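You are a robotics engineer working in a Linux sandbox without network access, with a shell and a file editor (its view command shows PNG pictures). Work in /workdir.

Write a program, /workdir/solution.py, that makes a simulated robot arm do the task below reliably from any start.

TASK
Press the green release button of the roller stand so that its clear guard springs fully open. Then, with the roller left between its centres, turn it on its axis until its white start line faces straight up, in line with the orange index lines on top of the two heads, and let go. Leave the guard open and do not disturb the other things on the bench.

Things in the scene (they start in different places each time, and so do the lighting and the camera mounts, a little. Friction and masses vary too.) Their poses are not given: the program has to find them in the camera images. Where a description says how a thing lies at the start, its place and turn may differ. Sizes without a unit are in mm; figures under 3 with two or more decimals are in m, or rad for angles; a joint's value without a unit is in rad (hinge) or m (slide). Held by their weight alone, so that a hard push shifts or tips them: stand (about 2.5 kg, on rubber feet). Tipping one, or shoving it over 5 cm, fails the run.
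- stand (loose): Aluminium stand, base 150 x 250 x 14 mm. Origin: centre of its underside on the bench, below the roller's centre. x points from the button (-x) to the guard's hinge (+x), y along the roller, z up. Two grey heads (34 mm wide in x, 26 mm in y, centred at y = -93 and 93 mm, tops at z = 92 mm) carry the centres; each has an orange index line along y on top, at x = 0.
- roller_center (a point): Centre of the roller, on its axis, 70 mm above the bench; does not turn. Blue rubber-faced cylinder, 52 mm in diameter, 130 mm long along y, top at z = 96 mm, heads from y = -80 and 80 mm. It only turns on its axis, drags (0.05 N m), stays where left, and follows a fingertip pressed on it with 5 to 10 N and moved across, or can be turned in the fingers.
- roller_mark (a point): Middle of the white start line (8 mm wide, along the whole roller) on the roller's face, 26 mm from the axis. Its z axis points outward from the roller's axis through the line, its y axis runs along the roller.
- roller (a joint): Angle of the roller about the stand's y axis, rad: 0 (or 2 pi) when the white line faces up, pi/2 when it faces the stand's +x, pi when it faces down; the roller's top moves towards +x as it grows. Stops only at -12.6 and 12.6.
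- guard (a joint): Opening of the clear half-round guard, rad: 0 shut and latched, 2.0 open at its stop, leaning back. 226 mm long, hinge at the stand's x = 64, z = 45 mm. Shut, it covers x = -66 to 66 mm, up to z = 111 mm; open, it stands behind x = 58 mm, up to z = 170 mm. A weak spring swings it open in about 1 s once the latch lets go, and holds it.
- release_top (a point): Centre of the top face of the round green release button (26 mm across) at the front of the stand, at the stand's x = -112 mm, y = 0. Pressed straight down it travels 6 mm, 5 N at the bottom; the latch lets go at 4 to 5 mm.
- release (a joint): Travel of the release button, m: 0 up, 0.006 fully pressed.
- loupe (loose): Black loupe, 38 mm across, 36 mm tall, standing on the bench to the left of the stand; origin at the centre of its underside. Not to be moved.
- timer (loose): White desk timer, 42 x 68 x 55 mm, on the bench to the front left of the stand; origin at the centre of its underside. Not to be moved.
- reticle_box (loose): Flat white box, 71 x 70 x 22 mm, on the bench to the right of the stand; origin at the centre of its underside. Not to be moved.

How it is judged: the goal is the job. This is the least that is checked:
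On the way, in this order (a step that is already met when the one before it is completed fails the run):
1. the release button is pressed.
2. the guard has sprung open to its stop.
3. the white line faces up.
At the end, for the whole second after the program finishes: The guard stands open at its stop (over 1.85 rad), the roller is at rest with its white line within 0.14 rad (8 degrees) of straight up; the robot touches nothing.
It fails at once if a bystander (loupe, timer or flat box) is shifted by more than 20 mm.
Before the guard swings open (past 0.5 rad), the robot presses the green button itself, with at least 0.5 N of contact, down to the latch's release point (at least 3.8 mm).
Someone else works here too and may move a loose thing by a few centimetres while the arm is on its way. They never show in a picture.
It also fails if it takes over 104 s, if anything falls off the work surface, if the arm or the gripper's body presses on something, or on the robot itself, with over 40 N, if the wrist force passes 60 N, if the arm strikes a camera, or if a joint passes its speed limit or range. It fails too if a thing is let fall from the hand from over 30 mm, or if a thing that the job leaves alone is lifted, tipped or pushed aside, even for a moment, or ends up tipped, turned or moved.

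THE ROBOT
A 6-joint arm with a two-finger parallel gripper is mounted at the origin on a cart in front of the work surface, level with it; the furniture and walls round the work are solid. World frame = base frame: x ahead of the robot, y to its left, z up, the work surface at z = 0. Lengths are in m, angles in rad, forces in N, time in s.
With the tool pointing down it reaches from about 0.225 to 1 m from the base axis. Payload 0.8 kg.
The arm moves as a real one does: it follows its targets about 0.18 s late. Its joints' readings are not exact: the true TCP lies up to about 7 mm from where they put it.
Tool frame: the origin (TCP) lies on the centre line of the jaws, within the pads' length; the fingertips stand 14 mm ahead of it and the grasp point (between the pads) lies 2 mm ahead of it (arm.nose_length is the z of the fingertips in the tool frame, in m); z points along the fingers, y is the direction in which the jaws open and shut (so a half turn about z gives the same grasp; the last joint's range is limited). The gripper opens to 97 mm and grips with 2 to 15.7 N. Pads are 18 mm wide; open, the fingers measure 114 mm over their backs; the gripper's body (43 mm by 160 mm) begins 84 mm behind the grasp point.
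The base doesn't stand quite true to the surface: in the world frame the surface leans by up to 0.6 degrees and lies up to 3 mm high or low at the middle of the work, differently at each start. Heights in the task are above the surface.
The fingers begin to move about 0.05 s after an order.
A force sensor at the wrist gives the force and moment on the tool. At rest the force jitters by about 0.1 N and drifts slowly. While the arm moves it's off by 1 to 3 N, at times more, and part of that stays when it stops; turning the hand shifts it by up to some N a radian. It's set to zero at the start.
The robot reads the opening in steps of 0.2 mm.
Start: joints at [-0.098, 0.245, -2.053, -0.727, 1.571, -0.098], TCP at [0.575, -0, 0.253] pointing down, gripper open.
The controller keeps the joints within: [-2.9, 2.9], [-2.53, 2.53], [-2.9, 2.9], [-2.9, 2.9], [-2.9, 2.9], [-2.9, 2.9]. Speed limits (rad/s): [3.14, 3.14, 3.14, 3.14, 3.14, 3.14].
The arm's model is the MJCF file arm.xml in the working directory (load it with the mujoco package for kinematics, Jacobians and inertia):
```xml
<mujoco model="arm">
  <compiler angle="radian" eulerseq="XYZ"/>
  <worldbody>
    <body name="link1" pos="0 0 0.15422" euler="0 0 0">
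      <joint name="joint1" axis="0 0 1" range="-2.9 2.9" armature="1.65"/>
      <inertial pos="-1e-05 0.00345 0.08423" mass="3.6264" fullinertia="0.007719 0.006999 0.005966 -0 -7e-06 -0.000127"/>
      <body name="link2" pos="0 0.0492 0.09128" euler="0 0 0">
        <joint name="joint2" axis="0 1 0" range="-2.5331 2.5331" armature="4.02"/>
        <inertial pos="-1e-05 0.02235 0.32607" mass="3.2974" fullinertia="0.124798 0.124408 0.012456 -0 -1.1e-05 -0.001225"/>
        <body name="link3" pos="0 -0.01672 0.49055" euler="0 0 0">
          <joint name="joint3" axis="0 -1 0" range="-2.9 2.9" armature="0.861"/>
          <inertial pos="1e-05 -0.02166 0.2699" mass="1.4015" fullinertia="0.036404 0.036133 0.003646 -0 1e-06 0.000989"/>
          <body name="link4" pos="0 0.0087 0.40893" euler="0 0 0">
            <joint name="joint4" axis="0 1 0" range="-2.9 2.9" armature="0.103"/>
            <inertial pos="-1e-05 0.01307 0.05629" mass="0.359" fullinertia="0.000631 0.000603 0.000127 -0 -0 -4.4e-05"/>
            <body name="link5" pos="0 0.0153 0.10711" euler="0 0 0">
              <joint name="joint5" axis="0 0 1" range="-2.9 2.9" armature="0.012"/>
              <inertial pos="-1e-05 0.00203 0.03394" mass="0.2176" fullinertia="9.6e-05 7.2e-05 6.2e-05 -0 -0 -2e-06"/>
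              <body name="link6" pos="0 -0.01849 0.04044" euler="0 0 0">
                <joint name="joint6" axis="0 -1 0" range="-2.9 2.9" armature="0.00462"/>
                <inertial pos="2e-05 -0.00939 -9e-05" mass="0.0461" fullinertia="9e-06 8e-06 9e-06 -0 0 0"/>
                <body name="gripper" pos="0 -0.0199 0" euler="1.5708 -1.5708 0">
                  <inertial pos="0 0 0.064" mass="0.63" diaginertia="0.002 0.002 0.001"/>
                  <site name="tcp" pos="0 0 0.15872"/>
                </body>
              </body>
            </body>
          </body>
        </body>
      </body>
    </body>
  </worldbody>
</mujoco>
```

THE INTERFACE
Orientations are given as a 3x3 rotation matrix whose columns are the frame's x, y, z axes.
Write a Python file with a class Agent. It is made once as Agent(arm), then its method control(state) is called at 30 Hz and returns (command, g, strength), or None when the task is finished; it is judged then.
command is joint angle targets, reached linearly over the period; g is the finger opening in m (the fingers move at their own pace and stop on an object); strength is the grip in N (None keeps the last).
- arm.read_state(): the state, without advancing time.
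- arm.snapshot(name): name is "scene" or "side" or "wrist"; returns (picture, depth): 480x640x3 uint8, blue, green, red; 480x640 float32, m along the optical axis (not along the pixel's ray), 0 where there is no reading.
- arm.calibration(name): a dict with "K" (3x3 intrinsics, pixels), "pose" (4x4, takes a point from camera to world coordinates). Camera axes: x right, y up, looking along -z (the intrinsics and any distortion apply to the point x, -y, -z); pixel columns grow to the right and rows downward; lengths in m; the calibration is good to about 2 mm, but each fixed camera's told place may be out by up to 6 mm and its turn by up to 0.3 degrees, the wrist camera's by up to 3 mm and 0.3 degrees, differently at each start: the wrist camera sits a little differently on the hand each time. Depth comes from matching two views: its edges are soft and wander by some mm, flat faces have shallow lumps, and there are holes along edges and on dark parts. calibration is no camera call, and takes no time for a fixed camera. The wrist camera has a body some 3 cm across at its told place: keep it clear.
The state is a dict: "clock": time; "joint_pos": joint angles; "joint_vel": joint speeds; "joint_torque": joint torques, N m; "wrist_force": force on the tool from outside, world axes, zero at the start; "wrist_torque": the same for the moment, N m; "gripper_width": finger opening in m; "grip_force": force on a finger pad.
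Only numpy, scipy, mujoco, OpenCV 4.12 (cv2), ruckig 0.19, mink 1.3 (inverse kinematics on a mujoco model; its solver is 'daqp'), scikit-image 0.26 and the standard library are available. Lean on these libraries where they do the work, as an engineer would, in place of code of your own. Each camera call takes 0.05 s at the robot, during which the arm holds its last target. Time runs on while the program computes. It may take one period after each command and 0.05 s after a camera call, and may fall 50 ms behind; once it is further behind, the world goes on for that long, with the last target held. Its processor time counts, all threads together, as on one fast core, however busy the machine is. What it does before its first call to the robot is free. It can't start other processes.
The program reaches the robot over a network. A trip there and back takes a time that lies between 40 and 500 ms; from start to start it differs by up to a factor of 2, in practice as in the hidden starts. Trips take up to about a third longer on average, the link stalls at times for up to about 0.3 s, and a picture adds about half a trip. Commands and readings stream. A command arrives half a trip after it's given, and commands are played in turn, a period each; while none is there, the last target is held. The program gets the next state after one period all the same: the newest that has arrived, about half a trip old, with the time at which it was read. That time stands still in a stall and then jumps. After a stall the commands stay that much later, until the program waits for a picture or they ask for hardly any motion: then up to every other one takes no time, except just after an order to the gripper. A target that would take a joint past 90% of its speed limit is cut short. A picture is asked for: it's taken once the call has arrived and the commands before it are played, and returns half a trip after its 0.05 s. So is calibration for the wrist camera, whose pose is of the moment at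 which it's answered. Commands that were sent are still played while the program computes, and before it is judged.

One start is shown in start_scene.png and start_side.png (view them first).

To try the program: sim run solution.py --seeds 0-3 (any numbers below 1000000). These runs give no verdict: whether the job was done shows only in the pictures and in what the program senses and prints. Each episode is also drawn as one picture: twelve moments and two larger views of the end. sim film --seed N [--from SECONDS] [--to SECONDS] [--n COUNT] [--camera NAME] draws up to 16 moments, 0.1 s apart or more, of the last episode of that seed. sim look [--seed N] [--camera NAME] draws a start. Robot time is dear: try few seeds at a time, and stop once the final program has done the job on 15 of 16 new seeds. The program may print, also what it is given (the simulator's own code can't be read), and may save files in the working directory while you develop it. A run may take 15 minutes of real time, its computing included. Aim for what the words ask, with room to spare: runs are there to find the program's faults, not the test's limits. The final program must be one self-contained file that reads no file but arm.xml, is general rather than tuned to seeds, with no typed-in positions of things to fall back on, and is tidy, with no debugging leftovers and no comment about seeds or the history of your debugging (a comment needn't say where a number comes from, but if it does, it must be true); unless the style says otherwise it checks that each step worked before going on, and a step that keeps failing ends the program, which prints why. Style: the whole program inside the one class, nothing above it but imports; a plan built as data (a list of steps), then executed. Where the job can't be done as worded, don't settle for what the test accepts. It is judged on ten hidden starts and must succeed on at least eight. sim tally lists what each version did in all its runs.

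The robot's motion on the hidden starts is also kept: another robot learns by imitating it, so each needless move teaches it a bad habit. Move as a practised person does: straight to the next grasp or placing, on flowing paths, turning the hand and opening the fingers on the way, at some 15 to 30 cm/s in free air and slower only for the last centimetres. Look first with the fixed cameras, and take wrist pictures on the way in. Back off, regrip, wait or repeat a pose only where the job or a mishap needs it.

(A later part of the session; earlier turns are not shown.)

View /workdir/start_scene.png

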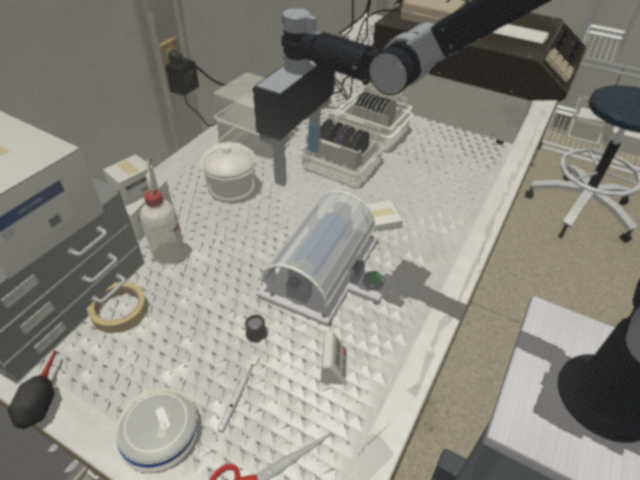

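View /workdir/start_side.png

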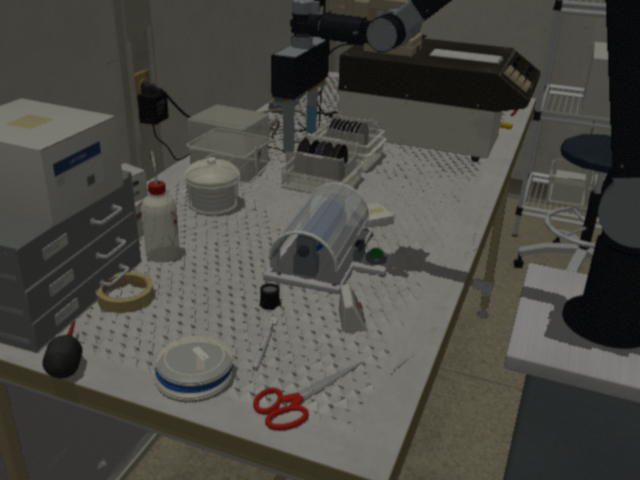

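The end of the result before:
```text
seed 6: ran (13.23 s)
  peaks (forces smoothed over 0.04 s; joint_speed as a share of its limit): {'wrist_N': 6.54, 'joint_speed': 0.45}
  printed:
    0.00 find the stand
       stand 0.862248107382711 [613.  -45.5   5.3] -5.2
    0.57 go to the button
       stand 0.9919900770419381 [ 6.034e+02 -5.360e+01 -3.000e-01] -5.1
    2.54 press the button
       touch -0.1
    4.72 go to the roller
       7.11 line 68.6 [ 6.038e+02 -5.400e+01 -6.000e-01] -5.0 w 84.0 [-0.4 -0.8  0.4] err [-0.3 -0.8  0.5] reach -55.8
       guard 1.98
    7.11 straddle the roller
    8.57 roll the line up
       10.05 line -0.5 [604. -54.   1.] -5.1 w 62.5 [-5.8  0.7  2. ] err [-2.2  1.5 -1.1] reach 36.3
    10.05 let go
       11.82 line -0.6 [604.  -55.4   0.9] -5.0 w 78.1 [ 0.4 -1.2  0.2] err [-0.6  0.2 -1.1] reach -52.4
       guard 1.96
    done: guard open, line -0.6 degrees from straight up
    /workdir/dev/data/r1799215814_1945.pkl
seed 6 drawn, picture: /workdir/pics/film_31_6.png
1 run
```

```bash
cd /workdir; cp dev/dbg.py dev/dbg2.py; cat >> dev/dbg2.py <<'E'
    def press_button(s):
        if not hasattr(s,'once'):
            s.once=1; yield from s.glide([s.button+[0,0,.02]],s.hand(False),.1)
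        else: yield from super().press_button()
E
sim run dev/dbg2.py --seeds 7
```

```text
seed 7: ran (19.59 s)
  peaks (forces smoothed over 0.04 s; joint_speed as a share of its limit): {'wrist_N': 7.49, 'joint_speed': 0.44}
  printed:
    0.00 find the stand
       stand 0.9800808000395806 [598.7 -21.4  -2.3] -13.3
    0.54 go to the button
       stand 0.9847986194212031 [595.9 -26.9  -2. ] -13.7
    2.49 press the button
    3.32 go to the roller
    'go to the roller' failed: the bare roller is not in sight
    6.52 go to the button
       stand 0.9858677200813081 [595.3 -24.3  -2.1] -13.2
    8.89 press the button
       touch 1.2
    11.16 go to the roller
       13.55 line 70.1 [ 5.974e+02 -3.160e+01 -1.000e-01] -14.3 w 84.0 [-0.3 -0.9 -0. ] err [-0.3  0.8  0.3] reach -54.5
       guard 1.96
    13.55 straddle the roller
    14.94 roll the line up
       16.42 line 1.4 [597.1 -31.5   0.6] -13.9 w 63.0 [-5.3  4.6  2. ] err [-1.9  0.6 -0.7] reach 36.3
    16.42 let go
       18.19 line 1.1 [597.1 -31.5   0.7] -13.9 w 78.1 [-0.5 -0.6 -0.1] err [-0.5 -1.  -0.7] reach -53.5
       guard 1.96
    done: guard open, line +1.1 degrees from straight up
    /workdir/dev/data/r1799215864_1981.pkl
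seed 7 drawn, picture: /workdir/pics/film_32_7.png
1 run
```

```bash
cd /workdir; awk 'length>100' solution.py; md5sum solution.py; sim run solution.py --seeds 100-107
```

```text
a9d8d468e0965cf09db74672b956bbb1  solution.py
seed 100: ran (15.12 s)
  peaks (forces smoothed over 0.04 s; joint_speed as a share of its limit): {'wrist_N': 9.39, 'joint_speed': 0.43}
  printed:
    done: guard open, line -2.8 degrees from straight up
seed 101: ran (16.76 s)
  peaks (forces smoothed over 0.04 s; joint_speed as a share of its limit): {'wrist_N': 7.53, 'joint_speed': 0.46}
  printed:
    done: guard open, line -0.5 degrees from straight up
seed 102: ran (14.87 s)
  peaks (forces smoothed over 0.04 s; joint_speed as a share of its limit): {'wrist_N': 6.63, 'joint_speed': 0.43}
  printed:
    done: guard open, line +0.5 degrees from straight up
seed 103: ran (17.67 s)
  peaks (forces smoothed over 0.04 s; joint_speed as a share of its limit): {'wrist_N': 6.54, 'joint_speed': 0.49}
  printed:
    done: guard open, line -1.5 degrees from straight up
seed 104: ran (18.39 s)
  peaks (forces smoothed over 0.04 s; joint_speed as a share of its limit): {'wrist_N': 8.54, 'joint_speed': 0.49}
  printed:
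    done: guard open, line -0.6 degrees from straight up
seed 105: ran (19.94 s)
  peaks (forces smoothed over 0.04 s; joint_speed as a share of its limit): {'wrist_N': 9.04, 'joint_speed': 0.45}
  printed:
    done: guard open, line -2.0 degrees from straight up
seed 106: ran (16.81 s)
  peaks (forces smoothed over 0.04 s; joint_speed as a share of its limit): {'wrist_N': 8.71, 'joint_speed': 0.44}
  printed:
    done: guard open, line -0.6 degrees from straight up
seed 107: ran (16.97 s)
  peaks (forces smoothed over 0.04 s; joint_speed as a share of its limit): {'wrist_N': 12.06, 'joint_speed': 0.48}
  printed:
    done: guard open, line -2.0 degrees from straight up
seed 100 drawn, picture: /workdir/pics/film_40_100.png
seed 101 drawn, picture: /workdir/pics/film_40_101.png
seed 102 drawn, picture: /workdir/pics/film_40_102.png
seed 103 drawn, picture: /workdir/pics/film_40_103.png
seed 104 drawn, picture: /workdir/pics/film_40_104.png
seed 105 drawn, picture: /workdir/pics/film_40_105.png
seed 106 drawn, picture: /workdir/pics/film_40_106.png
seed 107 drawn, picture: /workdir/pics/film_40_107.png
8 run
```

View /workdir/pics/film_40_105.png

```bash
cd /workdir; sim run solution.py --seeds 108-115
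```

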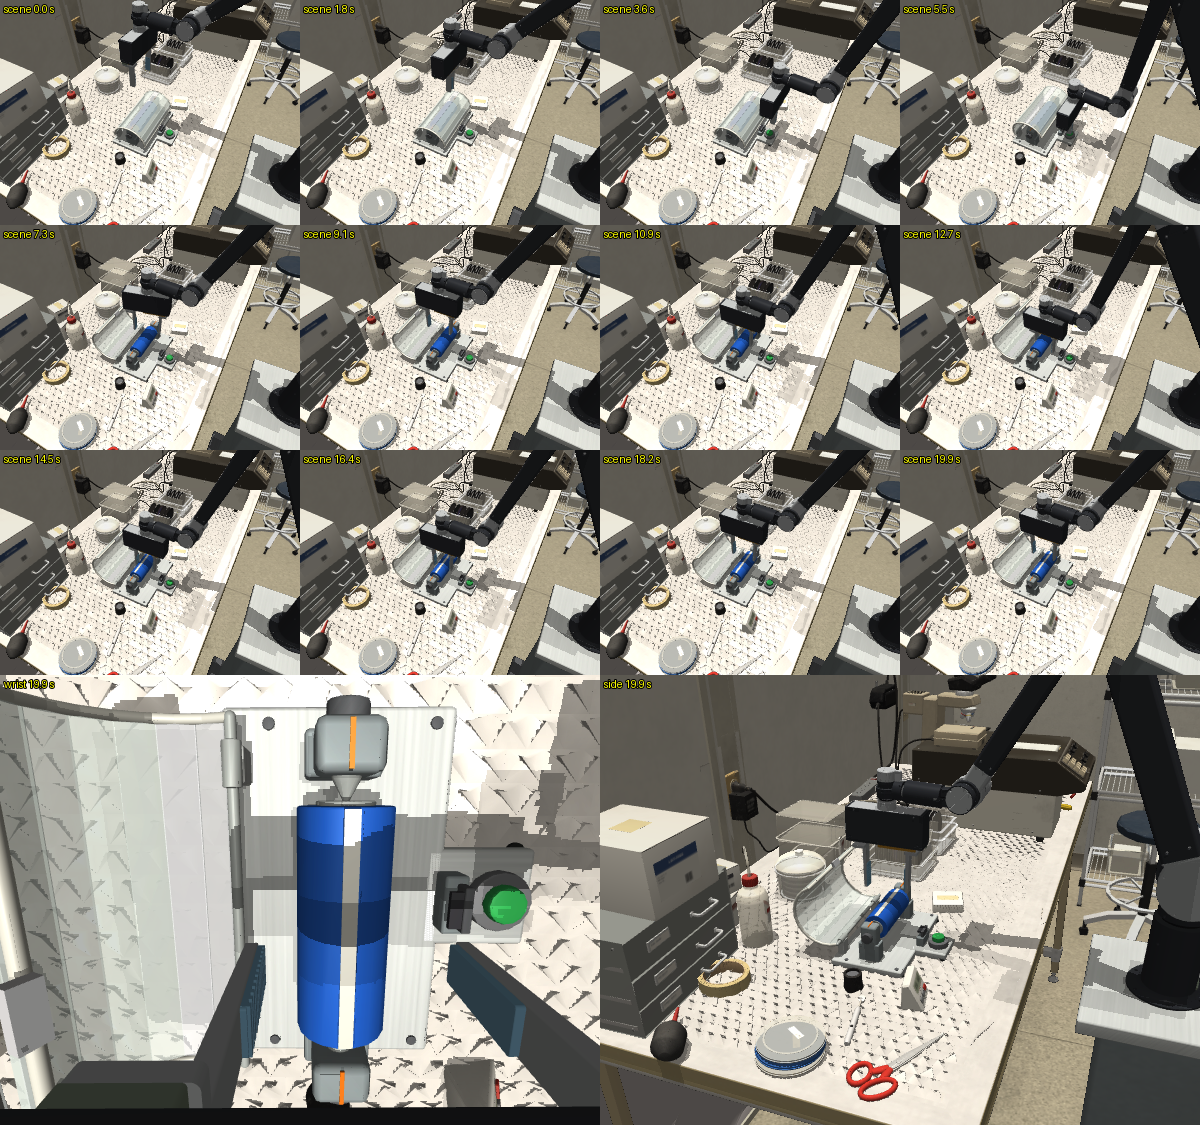

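```text
seed 108: ran (15.44 s)
  peaks (forces smoothed over 0.04 s; joint_speed as a share of its limit): {'wrist_N': 9.32, 'joint_speed': 0.46}
  printed:
    done: guard open, line -1.6 degrees from straight up
seed 109: ran (14.74 s)
  peaks (forces smoothed over 0.04 s; joint_speed as a share of its limit): {'wrist_N': 7.48, 'joint_speed': 0.43}
  printed:
    done: guard open, line -0.2 degrees from straight up
seed 110: ran (16.62 s)
  peaks (forces smoothed over 0.04 s; joint_speed as a share of its limit): {'wrist_N': 7.28, 'joint_speed': 0.45}
  printed:
    done: guard open, line +2.4 degrees from straight up
seed 111: ran (15.93 s)
  peaks (forces smoothed over 0.04 s; joint_speed as a share of its limit): {'wrist_N': 6.66, 'joint_speed': 0.46}
  printed:
    done: guard open, line -2.2 degrees from straight up
seed 112: ran (15.04 s)
  peaks (forces smoothed over 0.04 s; joint_speed as a share of its limit): {'wrist_N': 8.12, 'joint_speed': 0.47}
  printed:
    done: guard open, line -0.5 degrees from straight up
seed 113: ran (24.67 s)
  peaks (forces smoothed over 0.04 s; joint_speed as a share of its limit): {'wrist_N': 11.14, 'joint_speed': 0.5}
  printed:
    done: guard open, line +0.2 degrees from straight up
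seed 114: ran (13.17 s)
  peaks (forces smoothed over 0.04 s; joint_speed as a share of its limit): {'wrist_N': 7.96, 'joint_speed': 0.49}
  printed:
    done: guard open, line +1.9 degrees from straight up
seed 115: ran (18.32 s)
  peaks (forces smoothed over 0.04 s; joint_speed as a share of its limit): {'wrist_N': 13.2, 'joint_speed': 0.48}
  printed:
    done: guard open, line -2.3 degrees from straight up
seed 108 drawn, picture: /workdir/pics/film_48_108.png
seed 109 drawn, picture: /workdir/pics/film_48_109.png
seed 110 drawn, picture: /workdir/pics/film_48_110.png
seed 111 drawn, picture: /workdir/pics/film_48_111.png
seed 112 drawn, picture: /workdir/pics/film_48_112.png
seed 113 drawn, picture: /workdir/pics/film_48_113.png
seed 114 drawn, picture: /workdir/pics/film_48_114.png
seed 115 drawn, picture: /workdir/pics/film_48_115.png
8 run
```

```bash
cd /workdir; python - <<'E'
import cv2,numpy as np,glob
F=[cv2.imread(glob.glob(f'pics/film_*_{s}.png')[0]) for s in range(100,116)]
W=[cv2.resize(f[675:,:600],(480,360)) for f in F]
cv2.imwrite('dev/o.png',np.vstack([np.hstack(W[i:i+4]) for i in range(0,16,4)]))
D=[np.hstack([cv2.addWeighted(f[:225,:300],.5,f[450:675,900:],.5,0)[70:210,80:230]]) for f in F]
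D=[cv2.resize(d,None,fx=3,fy=2.6,interpolation=cv2.INTER_CUBIC) for d in D]
cv2.imwrite('dev/o2.png',np.vstack([np.hstack(D[i:i+4]) for i in range(0,16,4)]))
E
sim film --seed 113 --from 8 --to 24 --n 16 --camera wrist; sim tally solution.py; md5sum solution.py
```

View /workdir/dev/o.png

View /workdir/dev/o2.png

```text
picture: /workdir/pics/part_0_113.png
versions 1-2: 4 runs
version 3, dev/dbg.py: 1 runs, on seeds 1; peak wrist force 9 N, highest fall 0 mm, largest shift of a thing to be left alone 0 mm
version 4, dev/dbg.py: 4 runs, on seeds 2-5; peak wrist force 7 N, highest fall 0 mm, largest shift of a thing to be left alone 0 mm
version 5, dev/dbg.py: 4 runs, on seeds 2,4,6-7; peak wrist force 20 N, highest fall 0 mm, largest shift of a thing to be left alone 0 mm
version 6, dev/dbg2.py: 3 runs, on seeds 1,3,5; peak wrist force 11 N, highest fall 0 mm, largest shift of a thing to be left alone 0 mm
version 7, dev/dbg.py: 4 runs, on seeds 0-1,8-9; peak wrist force 13 N, highest fall 0 mm, largest shift of a thing to be left alone 0 mm
version 8, dev/dbg.py: 4 runs, on seeds 1,10-12; peak wrist force 10 N, highest fall 0 mm, largest shift of a thing to be left alone 0 mm
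version 9, dev/dbg.py: 3 runs, on seeds 1,10,12; peak wrist force 9 N, highest fall 0 mm, largest shift of a thing to be left alone 0 mm
version 10, dev/dbg2.py: 1 runs, on seeds 1; peak wrist force 9 N, highest fall 0 mm, largest shift of a thing to be left alone 0 mm
version 11, dev/dbg2.py: 2 runs, on seeds 0-1; peak wrist force 9 N, highest fall 0 mm, largest shift of a thing to be left alone 0 mm
version 12, dev/dbg2.py: 1 runs, on seeds 6; peak wrist force 6 N, highest fall 0 mm, largest shift of a thing to be left alone 0 mm
version 13, dev/dbg2.py: 1 runs, on seeds 7; peak wrist force 8 N, highest fall 0 mm, largest shift of a thing to be left alone 0 mm
version 14, solution.py as it stands: 16 runs, on seeds 100-115; peak wrist force 13 N, highest fall 0 mm, largest shift of a thing to be left alone 0 mm
a9d8d468e0965cf09db74672b956bbb1  solution.py
```

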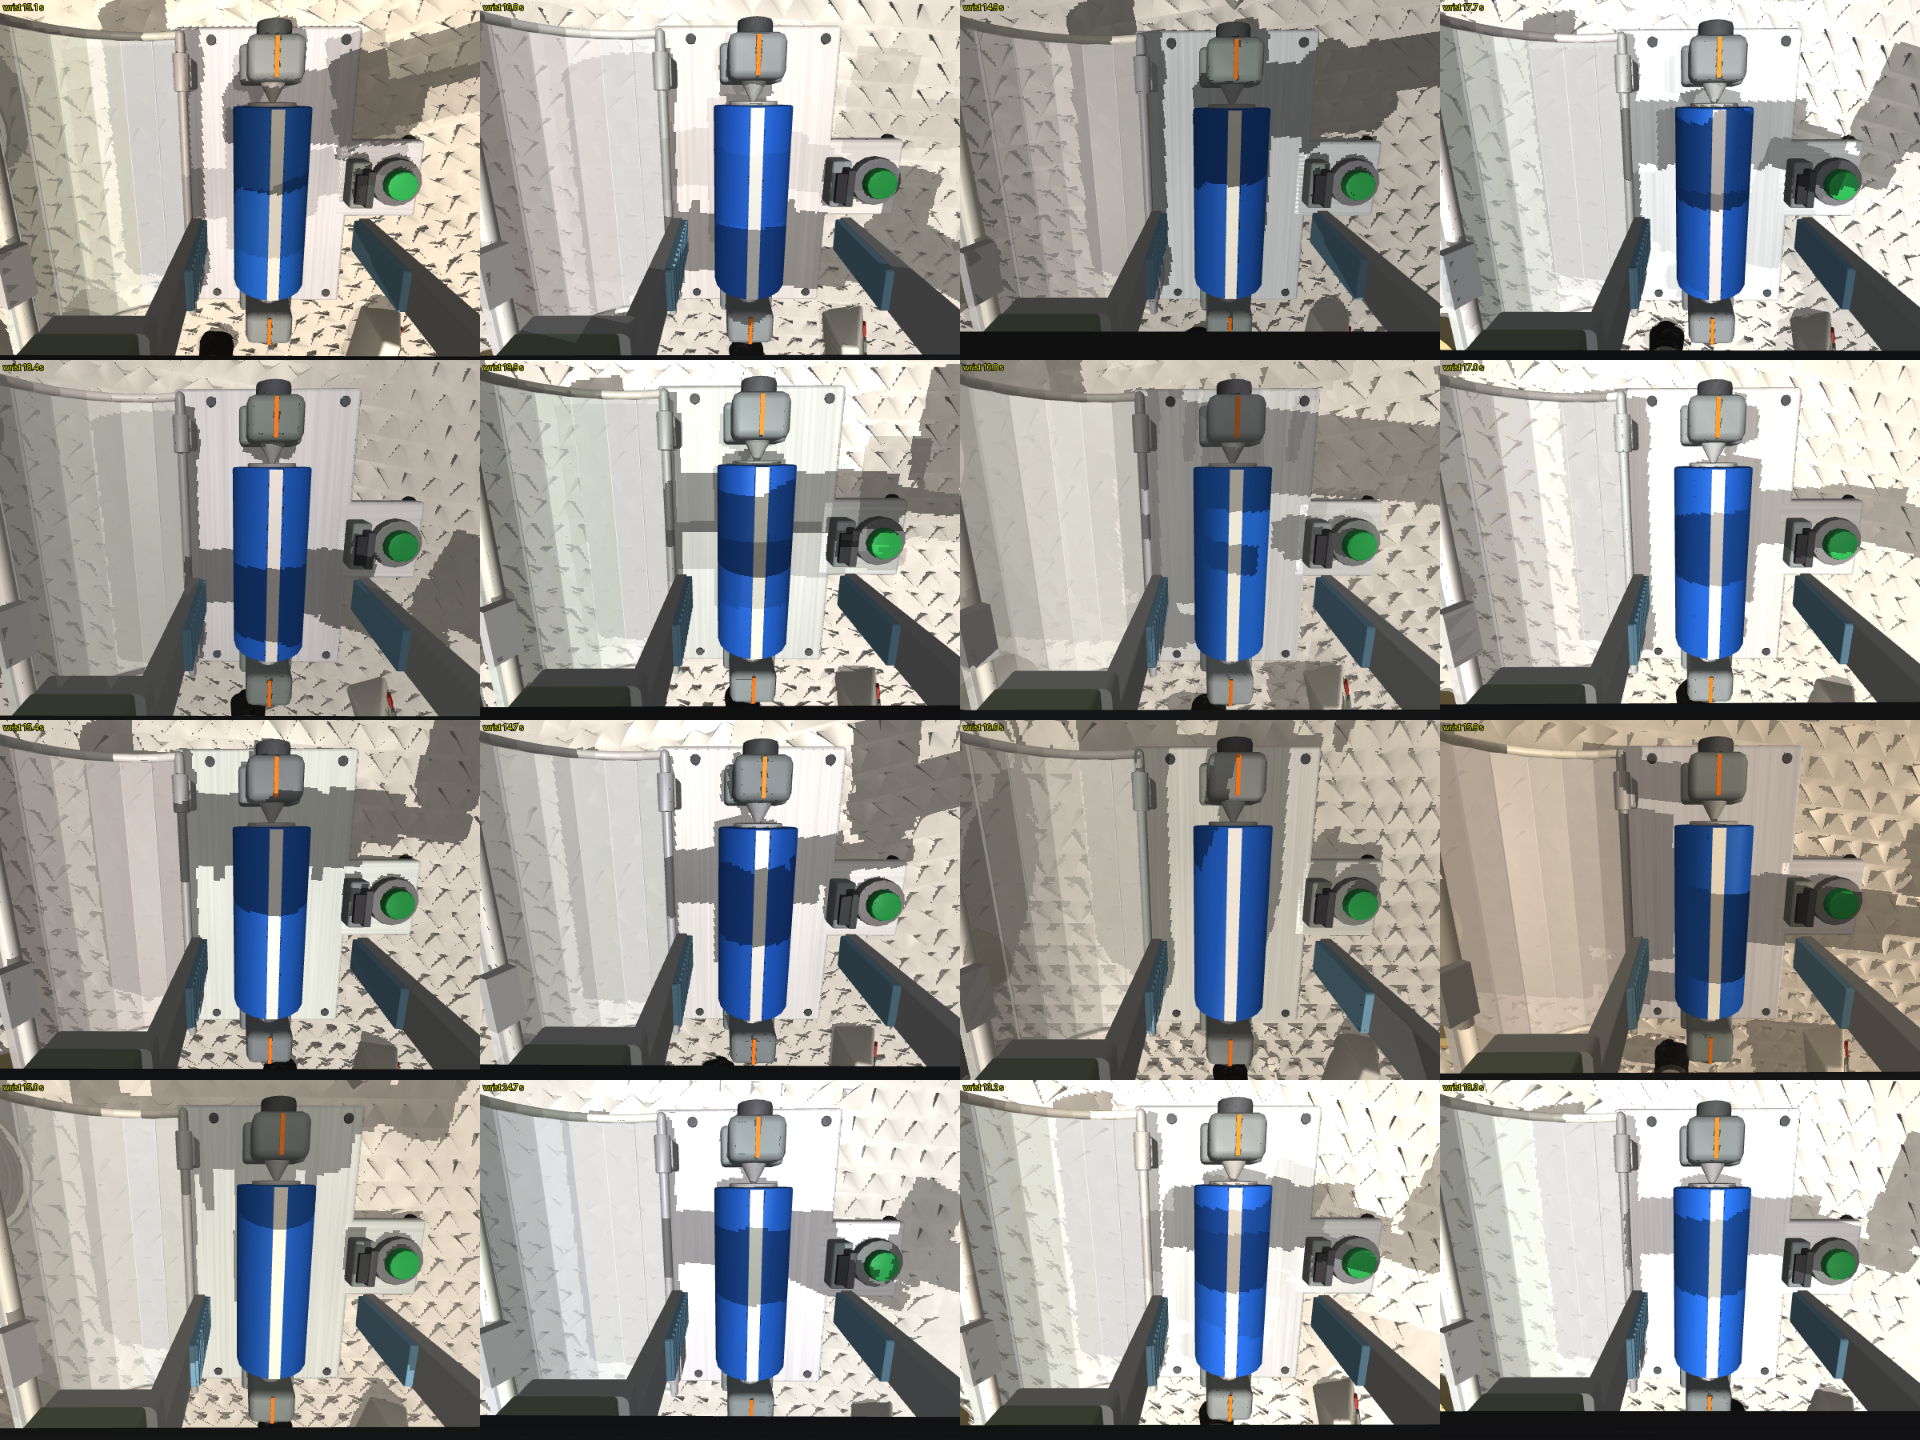

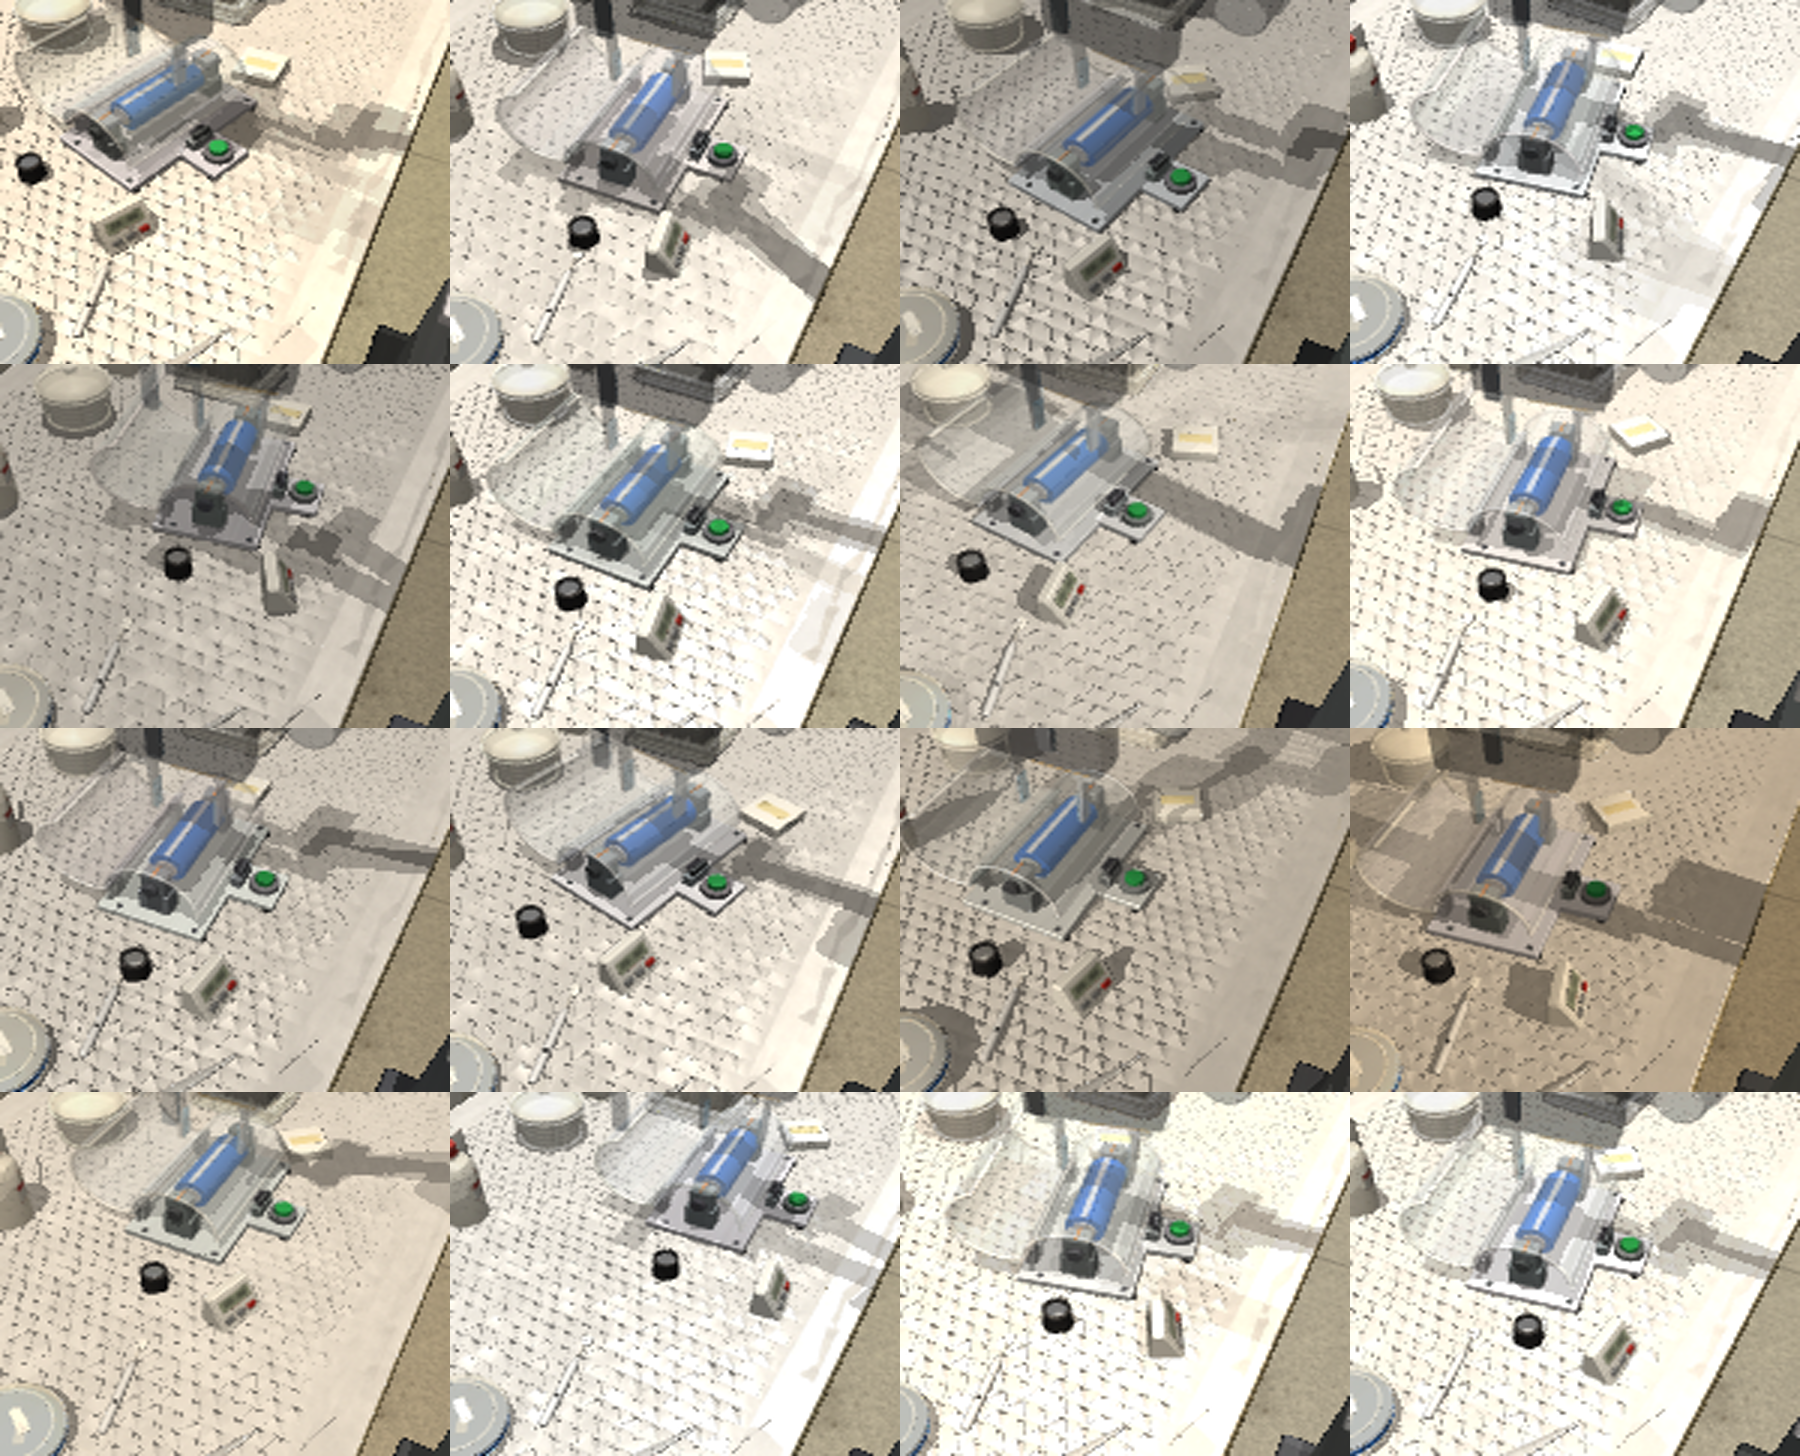

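View /workdir/pics/part_0_113.png

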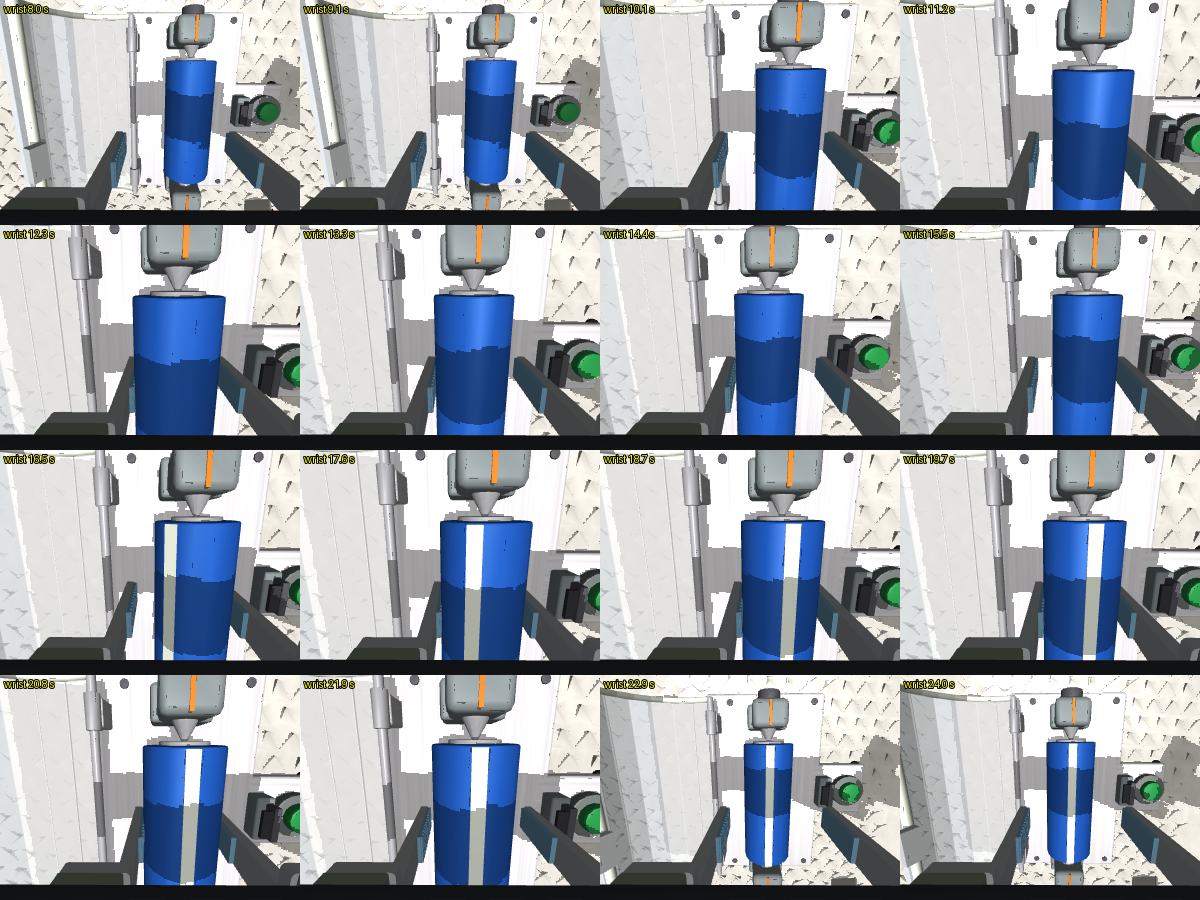

